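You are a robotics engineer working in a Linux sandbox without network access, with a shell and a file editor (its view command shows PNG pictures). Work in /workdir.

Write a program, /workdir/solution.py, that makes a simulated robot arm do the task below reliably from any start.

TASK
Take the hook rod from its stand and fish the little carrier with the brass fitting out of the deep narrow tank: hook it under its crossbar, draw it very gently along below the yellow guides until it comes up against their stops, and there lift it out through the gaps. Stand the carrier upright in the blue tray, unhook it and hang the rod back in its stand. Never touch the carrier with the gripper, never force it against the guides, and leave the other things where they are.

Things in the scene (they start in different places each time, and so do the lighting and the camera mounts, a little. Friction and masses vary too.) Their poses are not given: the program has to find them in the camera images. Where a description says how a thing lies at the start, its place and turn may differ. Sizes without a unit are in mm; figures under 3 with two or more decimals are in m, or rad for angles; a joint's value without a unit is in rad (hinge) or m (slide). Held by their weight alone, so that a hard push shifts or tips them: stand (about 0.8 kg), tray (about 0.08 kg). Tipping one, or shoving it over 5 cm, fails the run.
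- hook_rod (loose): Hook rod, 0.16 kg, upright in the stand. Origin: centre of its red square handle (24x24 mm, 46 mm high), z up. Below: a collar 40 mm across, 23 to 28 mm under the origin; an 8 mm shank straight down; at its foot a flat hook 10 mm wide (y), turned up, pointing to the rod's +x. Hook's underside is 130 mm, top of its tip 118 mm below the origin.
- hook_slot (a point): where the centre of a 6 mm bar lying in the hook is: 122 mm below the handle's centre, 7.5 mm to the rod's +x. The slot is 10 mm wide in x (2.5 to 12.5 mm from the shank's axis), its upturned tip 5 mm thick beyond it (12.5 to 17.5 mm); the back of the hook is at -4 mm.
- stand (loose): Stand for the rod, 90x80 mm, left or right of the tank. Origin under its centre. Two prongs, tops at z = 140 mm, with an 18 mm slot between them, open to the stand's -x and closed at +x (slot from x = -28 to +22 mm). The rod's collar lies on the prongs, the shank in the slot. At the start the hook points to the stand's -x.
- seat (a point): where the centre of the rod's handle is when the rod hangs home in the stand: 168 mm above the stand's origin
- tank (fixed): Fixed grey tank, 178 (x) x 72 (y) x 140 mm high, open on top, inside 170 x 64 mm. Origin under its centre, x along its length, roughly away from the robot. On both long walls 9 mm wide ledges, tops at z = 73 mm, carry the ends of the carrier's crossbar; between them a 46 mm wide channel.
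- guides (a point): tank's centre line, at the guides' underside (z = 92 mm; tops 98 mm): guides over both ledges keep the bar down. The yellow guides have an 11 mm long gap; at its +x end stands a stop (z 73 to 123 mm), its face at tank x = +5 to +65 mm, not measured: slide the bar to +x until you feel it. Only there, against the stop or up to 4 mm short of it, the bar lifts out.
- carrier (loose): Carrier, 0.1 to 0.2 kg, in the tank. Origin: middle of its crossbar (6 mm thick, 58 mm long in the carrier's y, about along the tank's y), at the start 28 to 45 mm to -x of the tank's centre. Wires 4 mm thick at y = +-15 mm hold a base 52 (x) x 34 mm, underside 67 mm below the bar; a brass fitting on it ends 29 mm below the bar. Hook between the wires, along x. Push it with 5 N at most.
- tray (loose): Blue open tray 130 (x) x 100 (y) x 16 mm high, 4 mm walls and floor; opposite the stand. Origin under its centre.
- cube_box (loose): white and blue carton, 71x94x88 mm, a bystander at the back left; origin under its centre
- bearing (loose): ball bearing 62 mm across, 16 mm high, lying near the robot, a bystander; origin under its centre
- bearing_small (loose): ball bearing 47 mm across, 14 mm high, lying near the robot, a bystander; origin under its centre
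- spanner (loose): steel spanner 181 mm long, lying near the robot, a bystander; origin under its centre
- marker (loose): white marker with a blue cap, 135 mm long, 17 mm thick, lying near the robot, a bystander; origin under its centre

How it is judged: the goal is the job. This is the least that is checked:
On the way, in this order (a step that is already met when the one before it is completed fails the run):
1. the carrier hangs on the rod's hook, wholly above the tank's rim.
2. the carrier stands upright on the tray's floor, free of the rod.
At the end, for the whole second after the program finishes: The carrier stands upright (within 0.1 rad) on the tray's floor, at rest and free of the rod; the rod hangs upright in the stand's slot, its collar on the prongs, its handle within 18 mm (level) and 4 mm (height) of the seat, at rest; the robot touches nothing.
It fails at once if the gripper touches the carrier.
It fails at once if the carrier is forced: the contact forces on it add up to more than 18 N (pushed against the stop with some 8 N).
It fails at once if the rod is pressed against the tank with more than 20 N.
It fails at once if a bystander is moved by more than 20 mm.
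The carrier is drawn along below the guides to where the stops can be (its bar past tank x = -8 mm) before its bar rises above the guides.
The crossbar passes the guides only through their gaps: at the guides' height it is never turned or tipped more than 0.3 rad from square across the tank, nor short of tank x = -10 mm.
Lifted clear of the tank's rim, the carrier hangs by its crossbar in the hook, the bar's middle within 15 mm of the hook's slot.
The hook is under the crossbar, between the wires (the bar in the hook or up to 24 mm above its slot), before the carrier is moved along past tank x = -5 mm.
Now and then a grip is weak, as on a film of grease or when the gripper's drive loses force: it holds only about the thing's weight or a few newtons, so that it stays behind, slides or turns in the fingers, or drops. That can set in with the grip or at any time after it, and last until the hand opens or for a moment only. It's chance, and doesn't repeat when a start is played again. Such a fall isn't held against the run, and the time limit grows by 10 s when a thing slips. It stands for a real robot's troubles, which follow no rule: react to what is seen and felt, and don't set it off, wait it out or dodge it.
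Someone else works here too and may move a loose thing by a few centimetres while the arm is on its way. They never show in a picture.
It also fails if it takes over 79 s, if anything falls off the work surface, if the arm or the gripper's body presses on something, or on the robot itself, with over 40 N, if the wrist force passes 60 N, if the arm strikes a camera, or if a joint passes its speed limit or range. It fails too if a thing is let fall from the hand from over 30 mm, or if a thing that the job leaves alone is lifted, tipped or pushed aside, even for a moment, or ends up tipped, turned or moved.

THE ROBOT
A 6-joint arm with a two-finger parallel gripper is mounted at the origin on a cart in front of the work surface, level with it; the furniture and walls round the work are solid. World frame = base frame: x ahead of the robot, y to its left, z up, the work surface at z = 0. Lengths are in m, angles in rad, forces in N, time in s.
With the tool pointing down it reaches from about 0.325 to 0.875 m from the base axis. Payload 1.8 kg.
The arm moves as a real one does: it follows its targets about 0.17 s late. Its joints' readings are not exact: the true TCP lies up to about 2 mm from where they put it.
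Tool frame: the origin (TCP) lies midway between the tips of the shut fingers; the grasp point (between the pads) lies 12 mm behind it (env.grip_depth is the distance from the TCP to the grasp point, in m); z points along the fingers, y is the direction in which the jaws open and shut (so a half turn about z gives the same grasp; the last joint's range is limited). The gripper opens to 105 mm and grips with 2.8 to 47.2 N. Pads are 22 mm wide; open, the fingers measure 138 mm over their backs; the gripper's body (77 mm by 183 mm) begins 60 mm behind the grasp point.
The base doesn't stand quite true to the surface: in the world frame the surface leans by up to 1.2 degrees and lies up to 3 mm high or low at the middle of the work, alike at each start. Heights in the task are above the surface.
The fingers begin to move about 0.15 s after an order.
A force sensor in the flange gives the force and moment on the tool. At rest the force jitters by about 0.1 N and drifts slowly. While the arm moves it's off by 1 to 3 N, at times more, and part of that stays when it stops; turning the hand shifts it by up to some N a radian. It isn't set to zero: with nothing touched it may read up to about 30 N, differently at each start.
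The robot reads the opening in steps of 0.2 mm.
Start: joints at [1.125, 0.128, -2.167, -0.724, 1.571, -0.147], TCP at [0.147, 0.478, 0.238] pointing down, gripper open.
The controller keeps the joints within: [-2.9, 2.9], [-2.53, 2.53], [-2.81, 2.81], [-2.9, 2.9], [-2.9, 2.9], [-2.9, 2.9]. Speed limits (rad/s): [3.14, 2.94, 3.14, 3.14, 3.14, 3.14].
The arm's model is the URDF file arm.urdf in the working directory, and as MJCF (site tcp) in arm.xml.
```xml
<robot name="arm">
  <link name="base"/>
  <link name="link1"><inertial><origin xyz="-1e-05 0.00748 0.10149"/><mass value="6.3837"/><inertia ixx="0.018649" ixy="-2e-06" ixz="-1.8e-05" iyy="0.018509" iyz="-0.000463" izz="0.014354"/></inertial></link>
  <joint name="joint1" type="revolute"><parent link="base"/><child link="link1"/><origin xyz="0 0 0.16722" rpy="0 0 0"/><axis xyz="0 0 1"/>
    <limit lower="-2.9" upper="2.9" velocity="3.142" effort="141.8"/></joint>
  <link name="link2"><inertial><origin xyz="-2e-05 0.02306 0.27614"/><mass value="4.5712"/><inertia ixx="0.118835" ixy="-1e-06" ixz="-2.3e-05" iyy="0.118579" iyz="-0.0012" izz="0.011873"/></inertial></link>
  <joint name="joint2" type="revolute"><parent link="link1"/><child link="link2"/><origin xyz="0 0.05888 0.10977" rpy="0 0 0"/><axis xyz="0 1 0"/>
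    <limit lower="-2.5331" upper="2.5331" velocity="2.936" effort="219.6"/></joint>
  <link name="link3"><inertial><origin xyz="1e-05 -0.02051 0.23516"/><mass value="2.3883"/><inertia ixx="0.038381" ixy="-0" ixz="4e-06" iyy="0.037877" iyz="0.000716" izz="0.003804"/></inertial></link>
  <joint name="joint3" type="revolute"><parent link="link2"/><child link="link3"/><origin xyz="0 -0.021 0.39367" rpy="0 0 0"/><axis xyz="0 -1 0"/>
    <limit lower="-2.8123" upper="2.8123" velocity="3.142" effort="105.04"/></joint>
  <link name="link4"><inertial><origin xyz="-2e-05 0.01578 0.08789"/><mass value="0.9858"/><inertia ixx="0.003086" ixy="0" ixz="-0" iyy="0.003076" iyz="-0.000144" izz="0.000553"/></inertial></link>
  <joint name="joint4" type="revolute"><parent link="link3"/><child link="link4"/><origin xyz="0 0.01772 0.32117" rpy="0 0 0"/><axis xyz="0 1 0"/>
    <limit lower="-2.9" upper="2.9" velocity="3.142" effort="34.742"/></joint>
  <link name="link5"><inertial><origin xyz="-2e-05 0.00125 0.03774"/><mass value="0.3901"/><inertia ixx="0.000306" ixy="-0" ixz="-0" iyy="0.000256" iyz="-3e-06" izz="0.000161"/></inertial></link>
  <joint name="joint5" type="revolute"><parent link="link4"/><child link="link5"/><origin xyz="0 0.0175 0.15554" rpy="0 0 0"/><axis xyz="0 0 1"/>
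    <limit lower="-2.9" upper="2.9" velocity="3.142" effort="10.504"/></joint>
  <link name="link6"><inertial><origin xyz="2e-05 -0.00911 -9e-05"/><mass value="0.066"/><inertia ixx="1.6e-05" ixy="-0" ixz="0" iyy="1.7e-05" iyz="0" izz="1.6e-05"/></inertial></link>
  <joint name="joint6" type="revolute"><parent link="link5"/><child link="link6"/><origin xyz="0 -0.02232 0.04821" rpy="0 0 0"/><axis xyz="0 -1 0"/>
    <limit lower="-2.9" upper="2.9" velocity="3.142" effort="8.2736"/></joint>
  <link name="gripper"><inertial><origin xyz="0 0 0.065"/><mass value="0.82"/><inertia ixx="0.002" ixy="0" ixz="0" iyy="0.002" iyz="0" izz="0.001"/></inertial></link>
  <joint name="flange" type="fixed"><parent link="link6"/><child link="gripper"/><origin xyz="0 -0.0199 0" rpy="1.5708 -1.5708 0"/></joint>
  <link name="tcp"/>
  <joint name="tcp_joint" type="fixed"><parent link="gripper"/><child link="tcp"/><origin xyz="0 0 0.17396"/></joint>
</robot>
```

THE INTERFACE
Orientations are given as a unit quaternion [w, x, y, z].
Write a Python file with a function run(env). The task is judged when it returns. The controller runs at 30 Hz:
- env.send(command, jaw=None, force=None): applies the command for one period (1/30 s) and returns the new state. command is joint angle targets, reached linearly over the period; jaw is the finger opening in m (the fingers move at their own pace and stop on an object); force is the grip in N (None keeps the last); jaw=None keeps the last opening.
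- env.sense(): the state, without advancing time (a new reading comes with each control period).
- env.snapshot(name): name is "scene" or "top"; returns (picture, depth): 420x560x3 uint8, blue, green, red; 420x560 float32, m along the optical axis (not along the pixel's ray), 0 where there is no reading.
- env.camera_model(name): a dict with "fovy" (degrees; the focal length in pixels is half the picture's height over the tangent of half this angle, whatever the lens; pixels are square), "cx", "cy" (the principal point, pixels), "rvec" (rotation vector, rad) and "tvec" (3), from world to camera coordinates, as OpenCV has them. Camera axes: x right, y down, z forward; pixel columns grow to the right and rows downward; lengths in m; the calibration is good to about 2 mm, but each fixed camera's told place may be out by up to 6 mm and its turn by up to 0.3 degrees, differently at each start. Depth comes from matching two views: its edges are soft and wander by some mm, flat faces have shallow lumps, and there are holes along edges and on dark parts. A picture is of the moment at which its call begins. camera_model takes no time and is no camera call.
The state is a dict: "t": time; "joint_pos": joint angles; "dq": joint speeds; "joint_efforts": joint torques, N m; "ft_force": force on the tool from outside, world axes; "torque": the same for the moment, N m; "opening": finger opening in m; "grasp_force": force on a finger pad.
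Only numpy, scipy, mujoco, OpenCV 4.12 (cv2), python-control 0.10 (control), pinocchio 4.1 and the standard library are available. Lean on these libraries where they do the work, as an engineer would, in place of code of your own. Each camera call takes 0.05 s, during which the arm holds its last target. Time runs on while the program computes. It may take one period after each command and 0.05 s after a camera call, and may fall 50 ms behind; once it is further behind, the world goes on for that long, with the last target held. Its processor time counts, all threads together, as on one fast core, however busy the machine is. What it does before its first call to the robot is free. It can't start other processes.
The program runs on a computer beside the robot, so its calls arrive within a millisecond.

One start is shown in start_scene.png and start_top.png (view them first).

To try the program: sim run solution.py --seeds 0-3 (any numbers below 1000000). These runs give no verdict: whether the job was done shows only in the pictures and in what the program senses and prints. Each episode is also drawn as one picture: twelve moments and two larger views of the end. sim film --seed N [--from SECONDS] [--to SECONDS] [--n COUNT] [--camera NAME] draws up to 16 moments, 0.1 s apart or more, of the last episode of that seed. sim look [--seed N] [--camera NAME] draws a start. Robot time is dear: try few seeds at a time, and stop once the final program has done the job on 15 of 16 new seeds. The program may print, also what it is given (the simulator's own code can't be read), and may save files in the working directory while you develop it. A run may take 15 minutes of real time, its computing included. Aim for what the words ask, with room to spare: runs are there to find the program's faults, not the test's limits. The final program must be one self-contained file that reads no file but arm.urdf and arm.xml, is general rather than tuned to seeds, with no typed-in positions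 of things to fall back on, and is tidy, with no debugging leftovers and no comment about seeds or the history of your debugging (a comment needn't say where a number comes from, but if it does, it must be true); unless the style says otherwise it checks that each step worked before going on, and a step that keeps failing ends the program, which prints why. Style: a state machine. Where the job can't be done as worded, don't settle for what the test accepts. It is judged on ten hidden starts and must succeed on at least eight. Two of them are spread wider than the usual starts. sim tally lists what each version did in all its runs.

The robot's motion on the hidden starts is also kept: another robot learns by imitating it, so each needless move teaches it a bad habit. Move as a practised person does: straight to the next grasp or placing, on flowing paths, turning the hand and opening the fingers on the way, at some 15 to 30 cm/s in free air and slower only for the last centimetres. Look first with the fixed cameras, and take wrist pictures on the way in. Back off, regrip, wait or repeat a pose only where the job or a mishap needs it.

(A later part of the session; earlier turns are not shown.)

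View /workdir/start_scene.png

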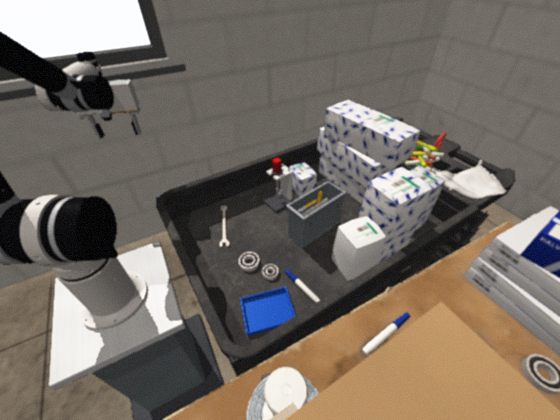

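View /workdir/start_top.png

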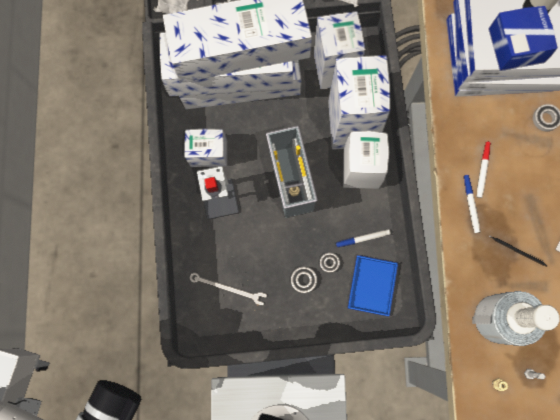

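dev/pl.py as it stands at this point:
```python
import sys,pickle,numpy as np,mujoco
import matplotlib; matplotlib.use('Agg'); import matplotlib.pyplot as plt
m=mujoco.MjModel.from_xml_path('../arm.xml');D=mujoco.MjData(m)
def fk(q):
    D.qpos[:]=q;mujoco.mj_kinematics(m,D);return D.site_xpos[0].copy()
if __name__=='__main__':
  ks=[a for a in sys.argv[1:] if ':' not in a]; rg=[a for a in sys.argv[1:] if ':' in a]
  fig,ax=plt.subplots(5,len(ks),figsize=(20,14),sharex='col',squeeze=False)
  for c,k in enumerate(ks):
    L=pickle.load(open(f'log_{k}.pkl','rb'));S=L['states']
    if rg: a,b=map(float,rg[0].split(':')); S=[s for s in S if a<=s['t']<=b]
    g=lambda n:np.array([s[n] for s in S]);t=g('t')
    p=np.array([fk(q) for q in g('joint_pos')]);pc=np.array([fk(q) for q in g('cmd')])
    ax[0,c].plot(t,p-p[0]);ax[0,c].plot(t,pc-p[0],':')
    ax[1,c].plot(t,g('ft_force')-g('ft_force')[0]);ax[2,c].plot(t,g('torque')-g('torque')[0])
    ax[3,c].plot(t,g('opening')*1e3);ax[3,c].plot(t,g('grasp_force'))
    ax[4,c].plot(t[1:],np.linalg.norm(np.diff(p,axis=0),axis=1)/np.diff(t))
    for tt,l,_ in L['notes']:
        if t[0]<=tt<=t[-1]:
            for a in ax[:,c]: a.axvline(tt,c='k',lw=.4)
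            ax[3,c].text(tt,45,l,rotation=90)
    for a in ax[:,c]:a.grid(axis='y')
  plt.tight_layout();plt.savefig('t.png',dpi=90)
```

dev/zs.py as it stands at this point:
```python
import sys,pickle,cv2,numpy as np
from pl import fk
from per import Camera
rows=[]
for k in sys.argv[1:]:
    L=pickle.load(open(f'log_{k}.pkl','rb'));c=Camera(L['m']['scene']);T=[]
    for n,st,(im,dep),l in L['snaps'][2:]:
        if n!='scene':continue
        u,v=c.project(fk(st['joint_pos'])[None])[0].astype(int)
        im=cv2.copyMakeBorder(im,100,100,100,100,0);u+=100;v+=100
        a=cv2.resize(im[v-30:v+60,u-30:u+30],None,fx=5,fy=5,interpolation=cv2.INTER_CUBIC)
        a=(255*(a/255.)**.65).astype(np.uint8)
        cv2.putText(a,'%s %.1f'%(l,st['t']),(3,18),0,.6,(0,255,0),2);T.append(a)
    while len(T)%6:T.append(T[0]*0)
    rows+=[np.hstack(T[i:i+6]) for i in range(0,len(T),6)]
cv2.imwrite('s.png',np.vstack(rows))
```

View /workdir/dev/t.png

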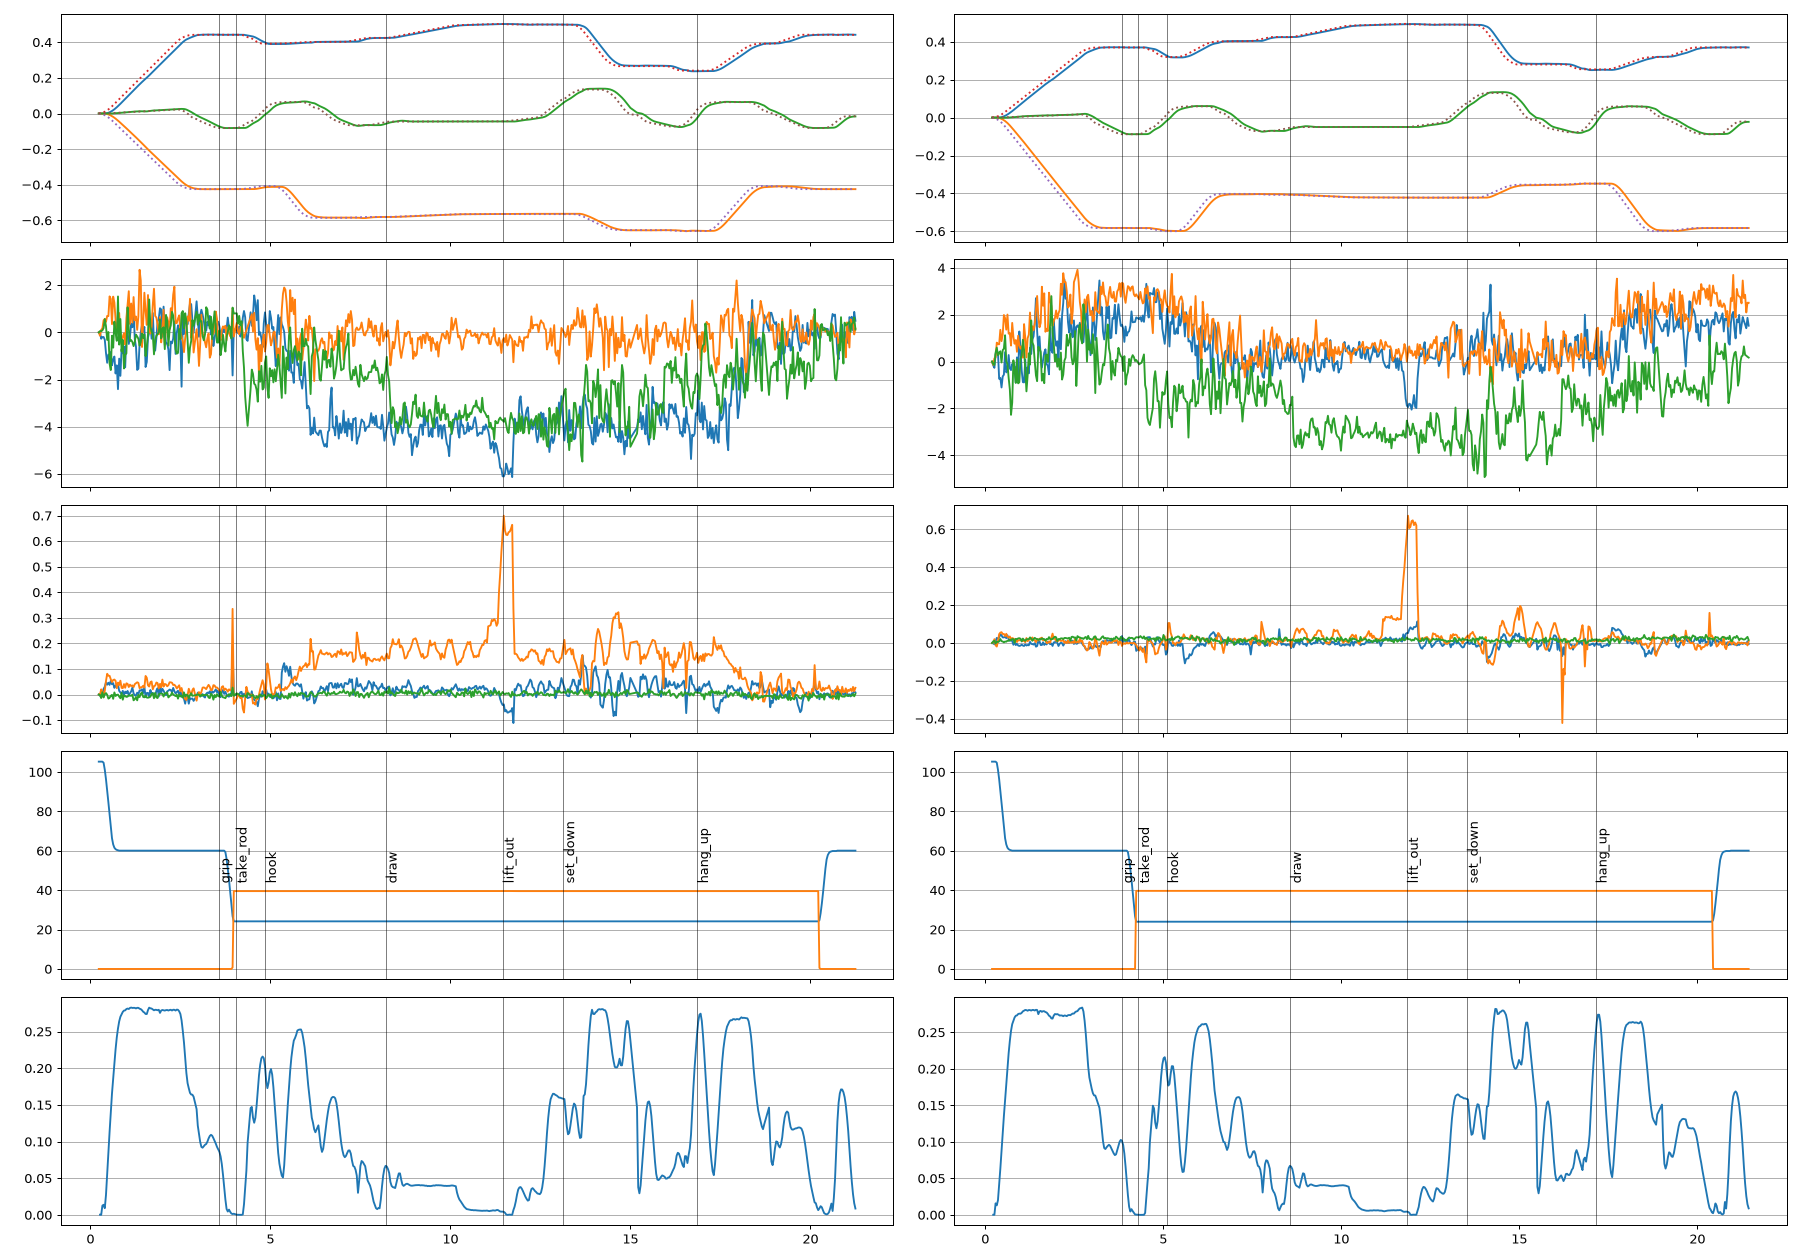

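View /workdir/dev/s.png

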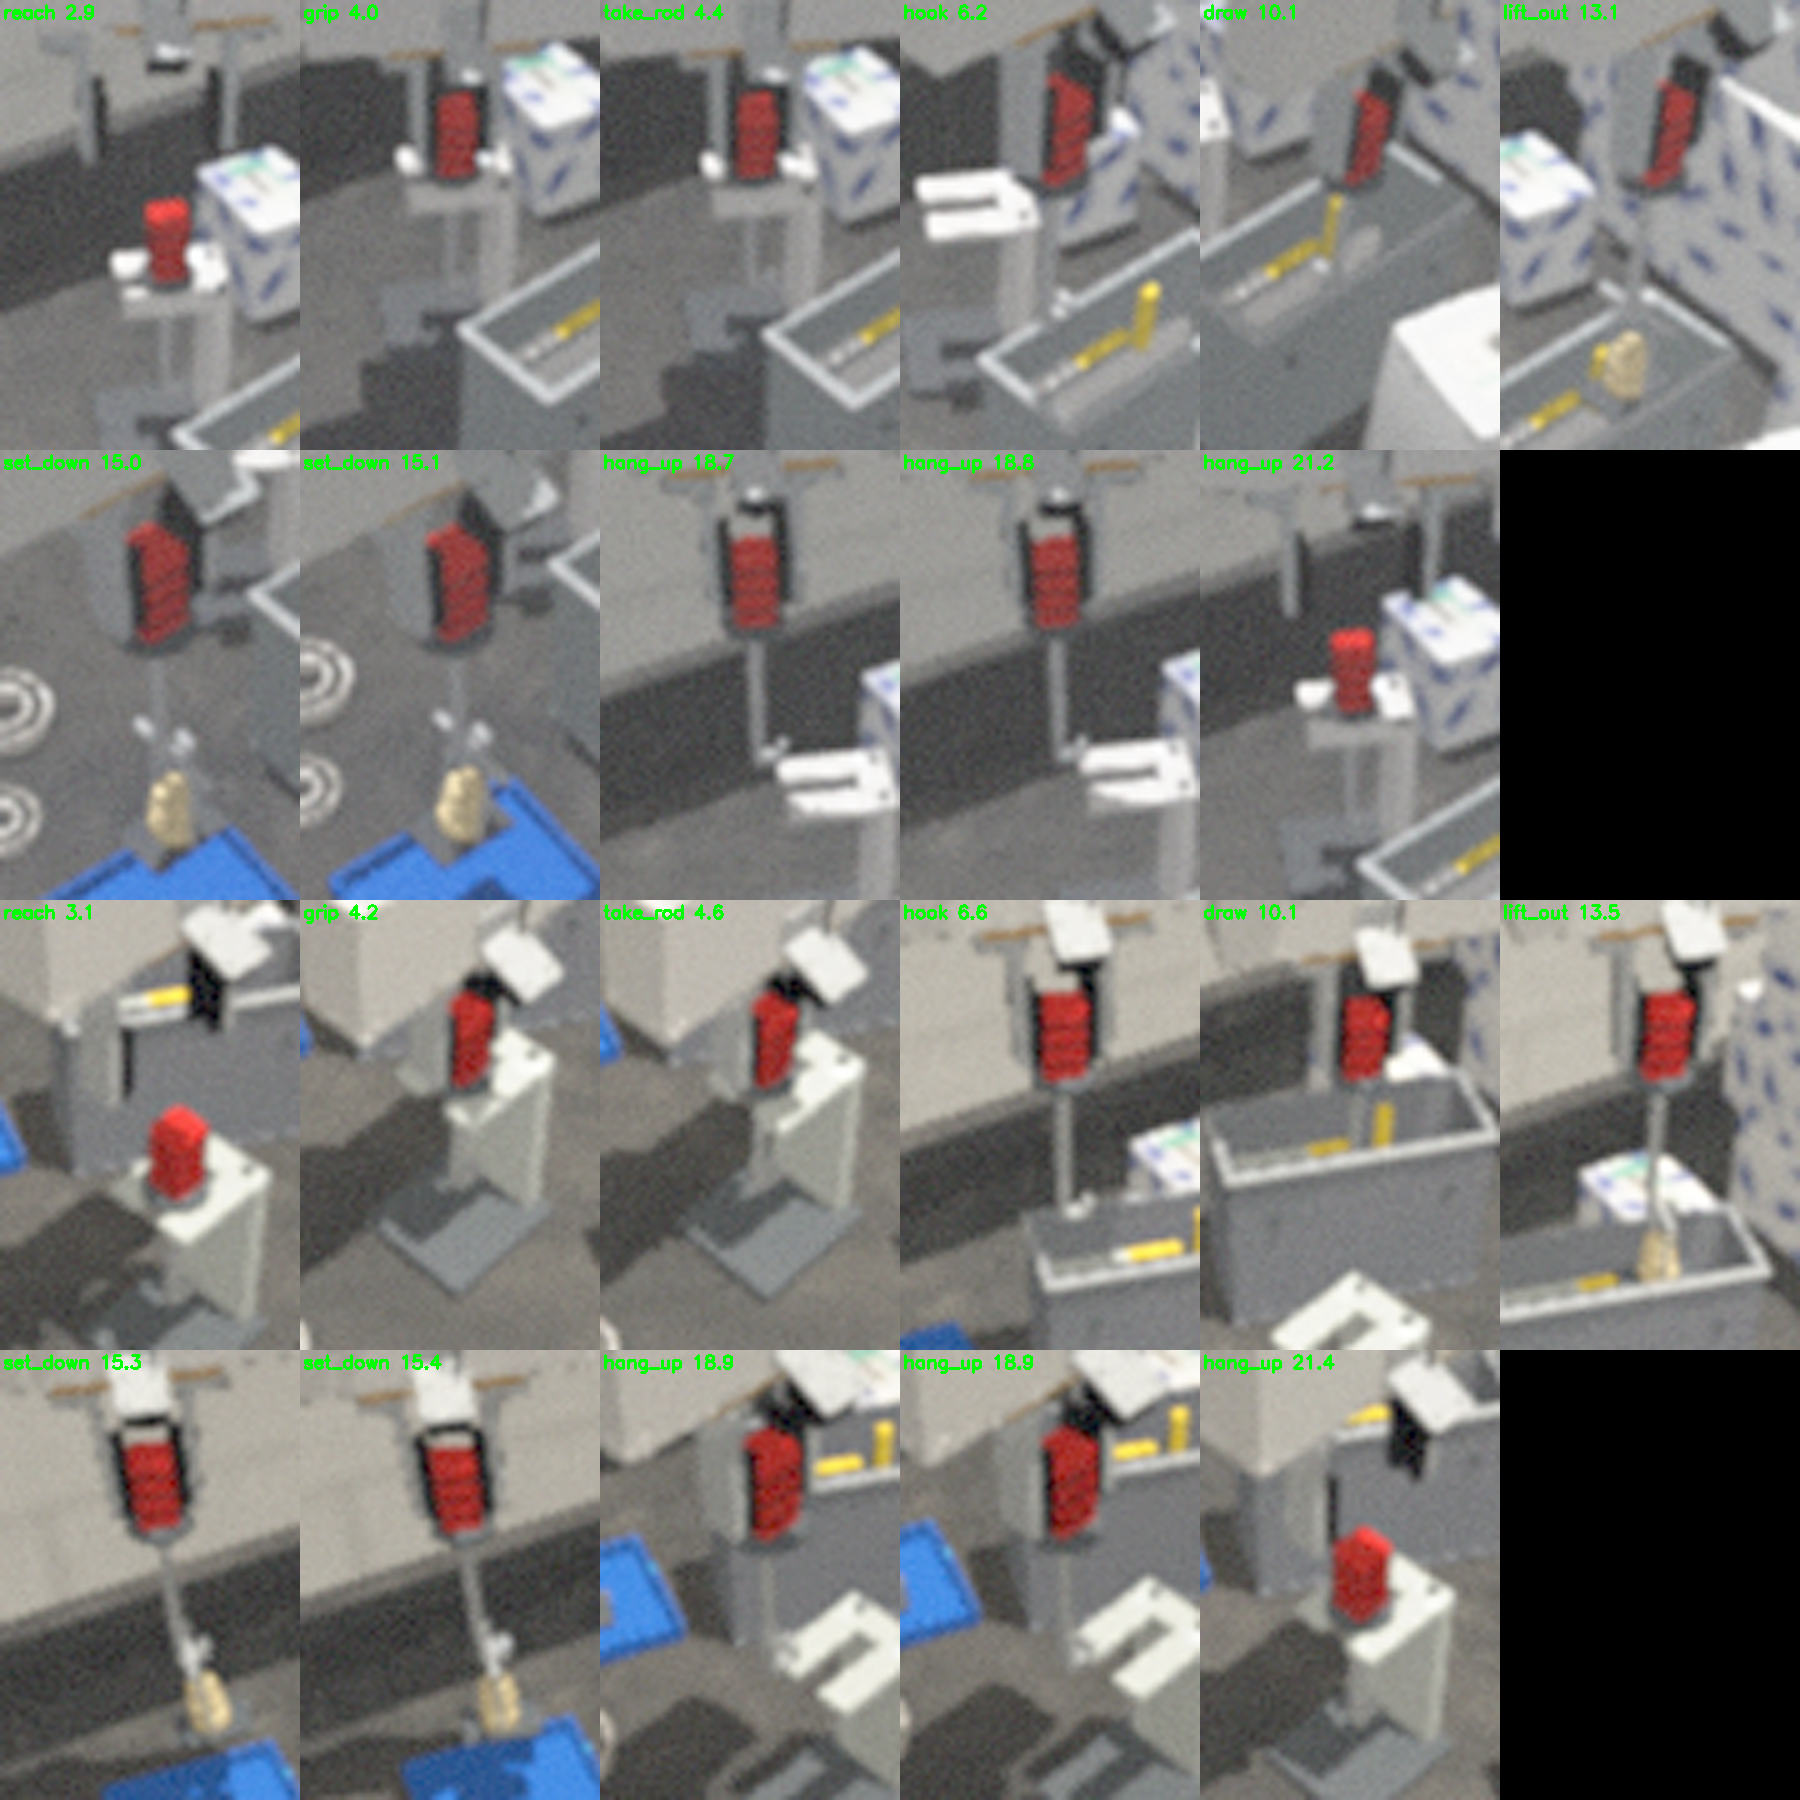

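```bash
cd /workdir/dev; cat > path.py <<'E'
import sys,pickle,numpy as np
from pl import fk,plt
ks=sys.argv[1:]
fig,ax=plt.subplots(len(ks),3,figsize=(20,6*len(ks)),squeeze=False)
for r,k in enumerate(ks):
    L=pickle.load(open(f'log_{k}.pkl','rb'));S=L['states'];N=L['notes'][-1][2]
    g=lambda n:np.array([s[n] for s in S]);t=g('t');tq=g('torque')
    for key,sty in(('joint_pos','.-'),('cmd',':')):
        p=(np.array([fk(q) for q in g(key)])-N['t'])@N['R']+[0,0,.014]
        for c,(o,yaw,xl,zl) in enumerate(((N['tank'],N['tank'][2],(-.09,.08),(.17,.39)),(N['tray'],N['tank'][2],(-.05,.03),(.17,.23)),(N['rod'],N['rod'][2],(-.08,.03),(.16,.32)))):
            d=p[:,:2]-o[:2];x=d@[np.cos(yaw),np.sin(yaw)];y=d@[-np.sin(yaw),np.cos(yaw)]
            x=np.where(abs(y)<.04,x,np.nan)
            ax[r,c].plot(x,p[:,2],sty,ms=3);ax[r,c].set_xlim(xl);ax[r,c].set_ylim(zl);ax[r,c].grid(True)
            if key=='joint_pos':
                ax[r,c].plot(np.where(np.isnan(x),np.nan,y),p[:,2],'g',lw=.5)
                for i in range(0,len(t),6):
                    if xl[0]<x[i]<xl[1] and zl[0]<p[i,2]<zl[1]: ax[r,c].text(x[i],p[i,2],'%.1f'%t[i],fontsize=7)
plt.tight_layout();plt.savefig('t.png',dpi=90)
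E
python path.py 20246 26847
```

View /workdir/dev/t.png

View /workdir/pics/film_10_1.png

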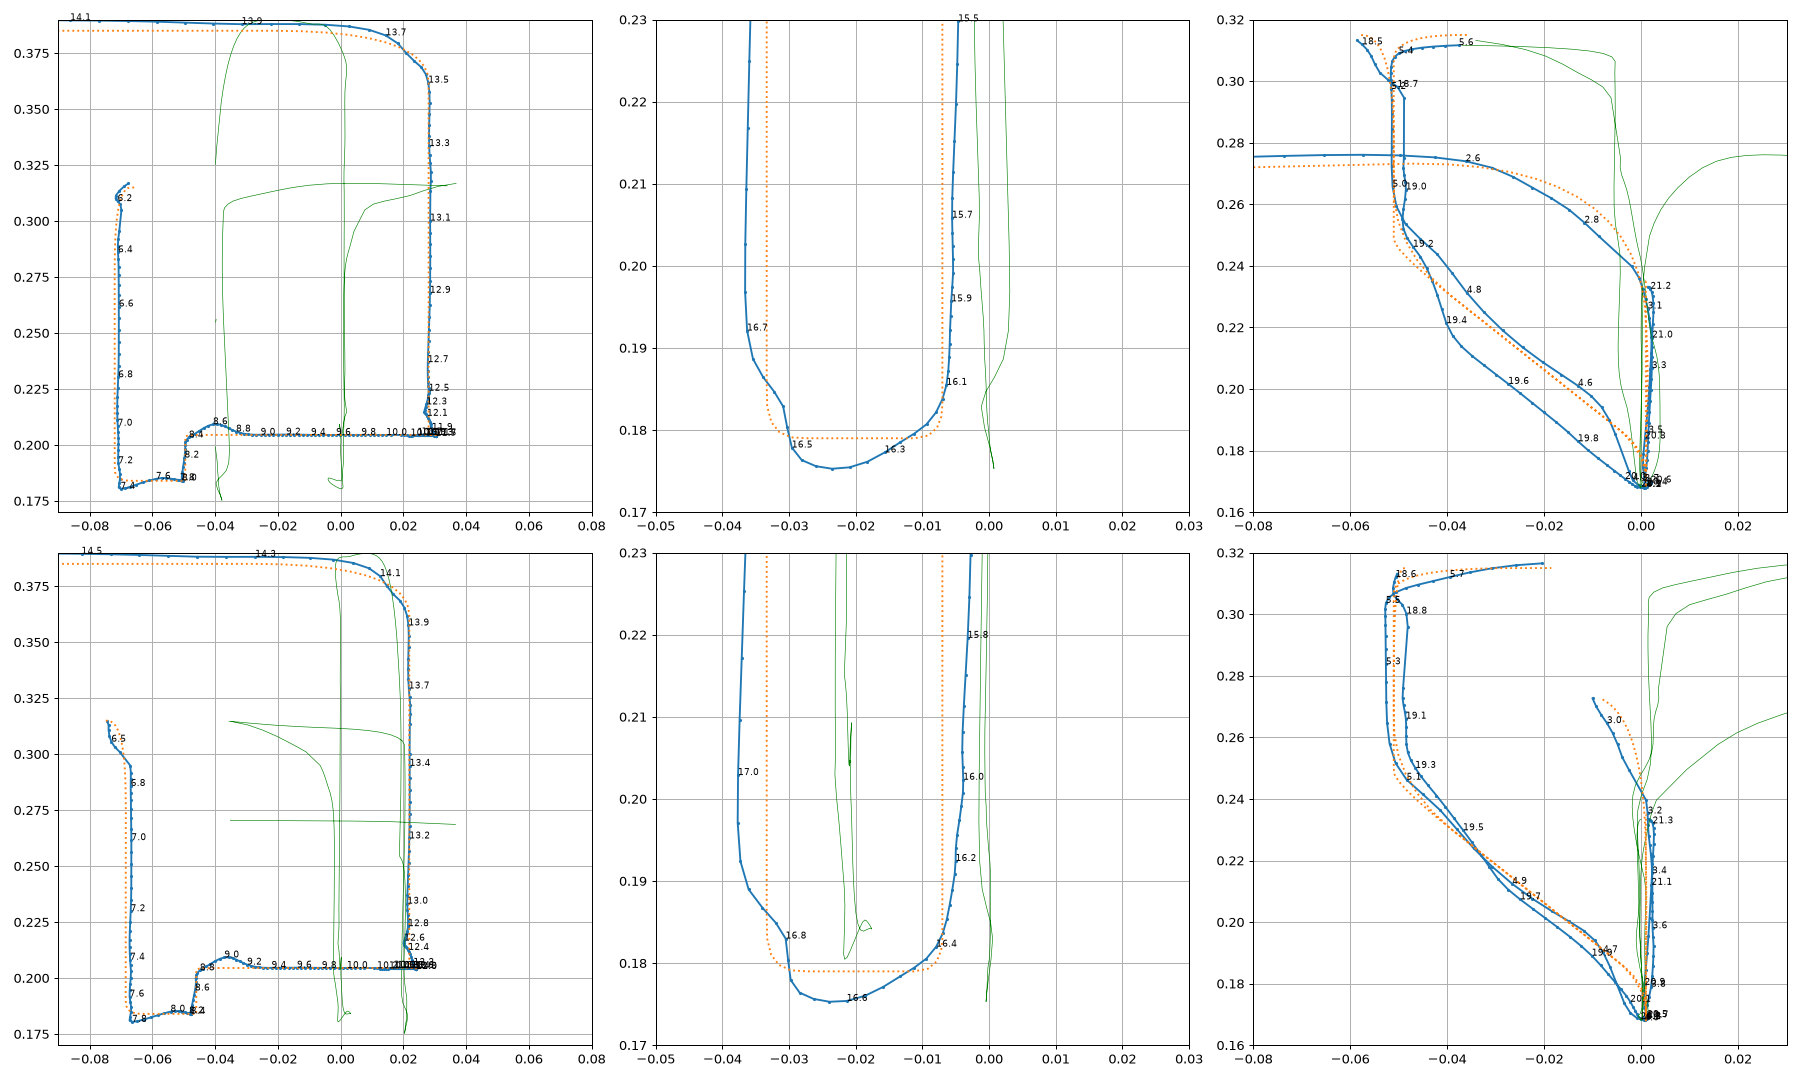

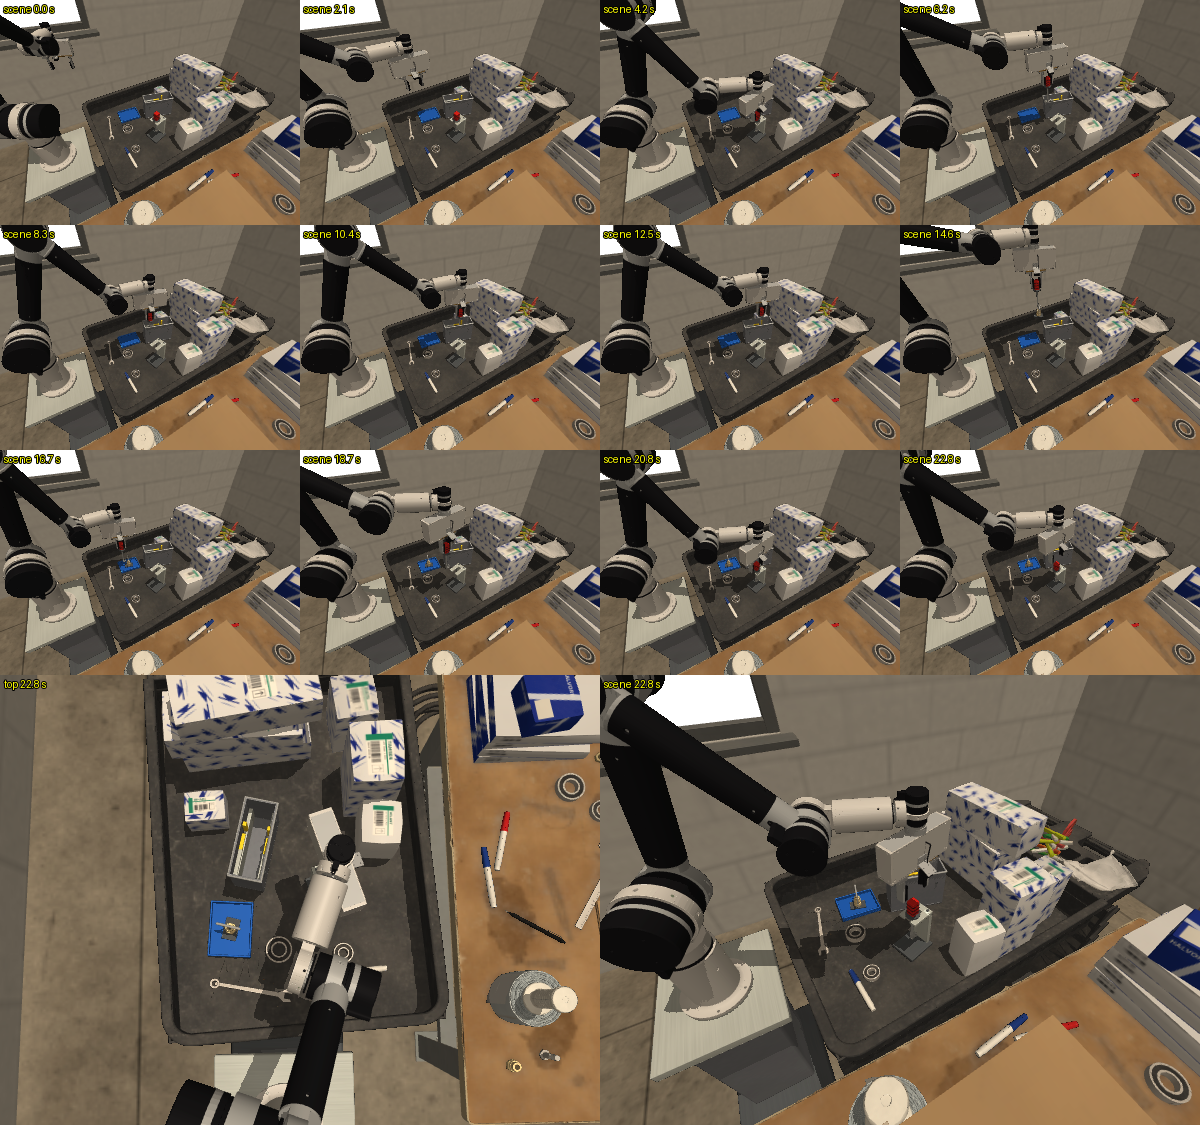

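```bash
cd /workdir/dev; cat > a.py <<'E'
import pickle,numpy as np
from pl import plt
fig,ax=plt.subplots(6,1,figsize=(20,16),sharex=True)
L=pickle.load(open('log_26847.pkl','rb'));S=L['states']
g=lambda n:np.array([s[n] for s in S]);t=g('t');q=g('joint_pos');c=g('cmd')
for j in range(6):
    best=min((np.std(q[:,j]-np.interp(t-d,t,c[:,j])),d) for d in np.arange(.05,.3,.005));print(j,best)
    cd=np.interp(t-best[1],t,c[:,j])
    ax[j].plot(t,(q[:,j]-cd)*1e3,'.-');ax[j].plot(t,np.gradient(cd,t)*50);ax[j].plot(t,np.gradient(q[:,j],t)*50);ax[j].set_ylim(-15,15);ax[j].grid();ax[j].set_xlim(5,18)
plt.tight_layout();plt.savefig('t.png',dpi=90)
E
python a.py
```

View /workdir/dev/t.png

```text
0 (np.float64(0.0038270705692952526), np.float64(0.17499999999999993))
1 (np.float64(0.004106529206744486), np.float64(0.17499999999999993))
2 (np.float64(0.0048892017547468225), np.float64(0.17999999999999994))
3 (np.float64(0.0065384822091098345), np.float64(0.16999999999999993))
4 (np.float64(0.0018946007774175645), np.float64(0.2949999999999999))
5 (np.float64(0.0039762981354018925), np.float64(0.15999999999999995))
```

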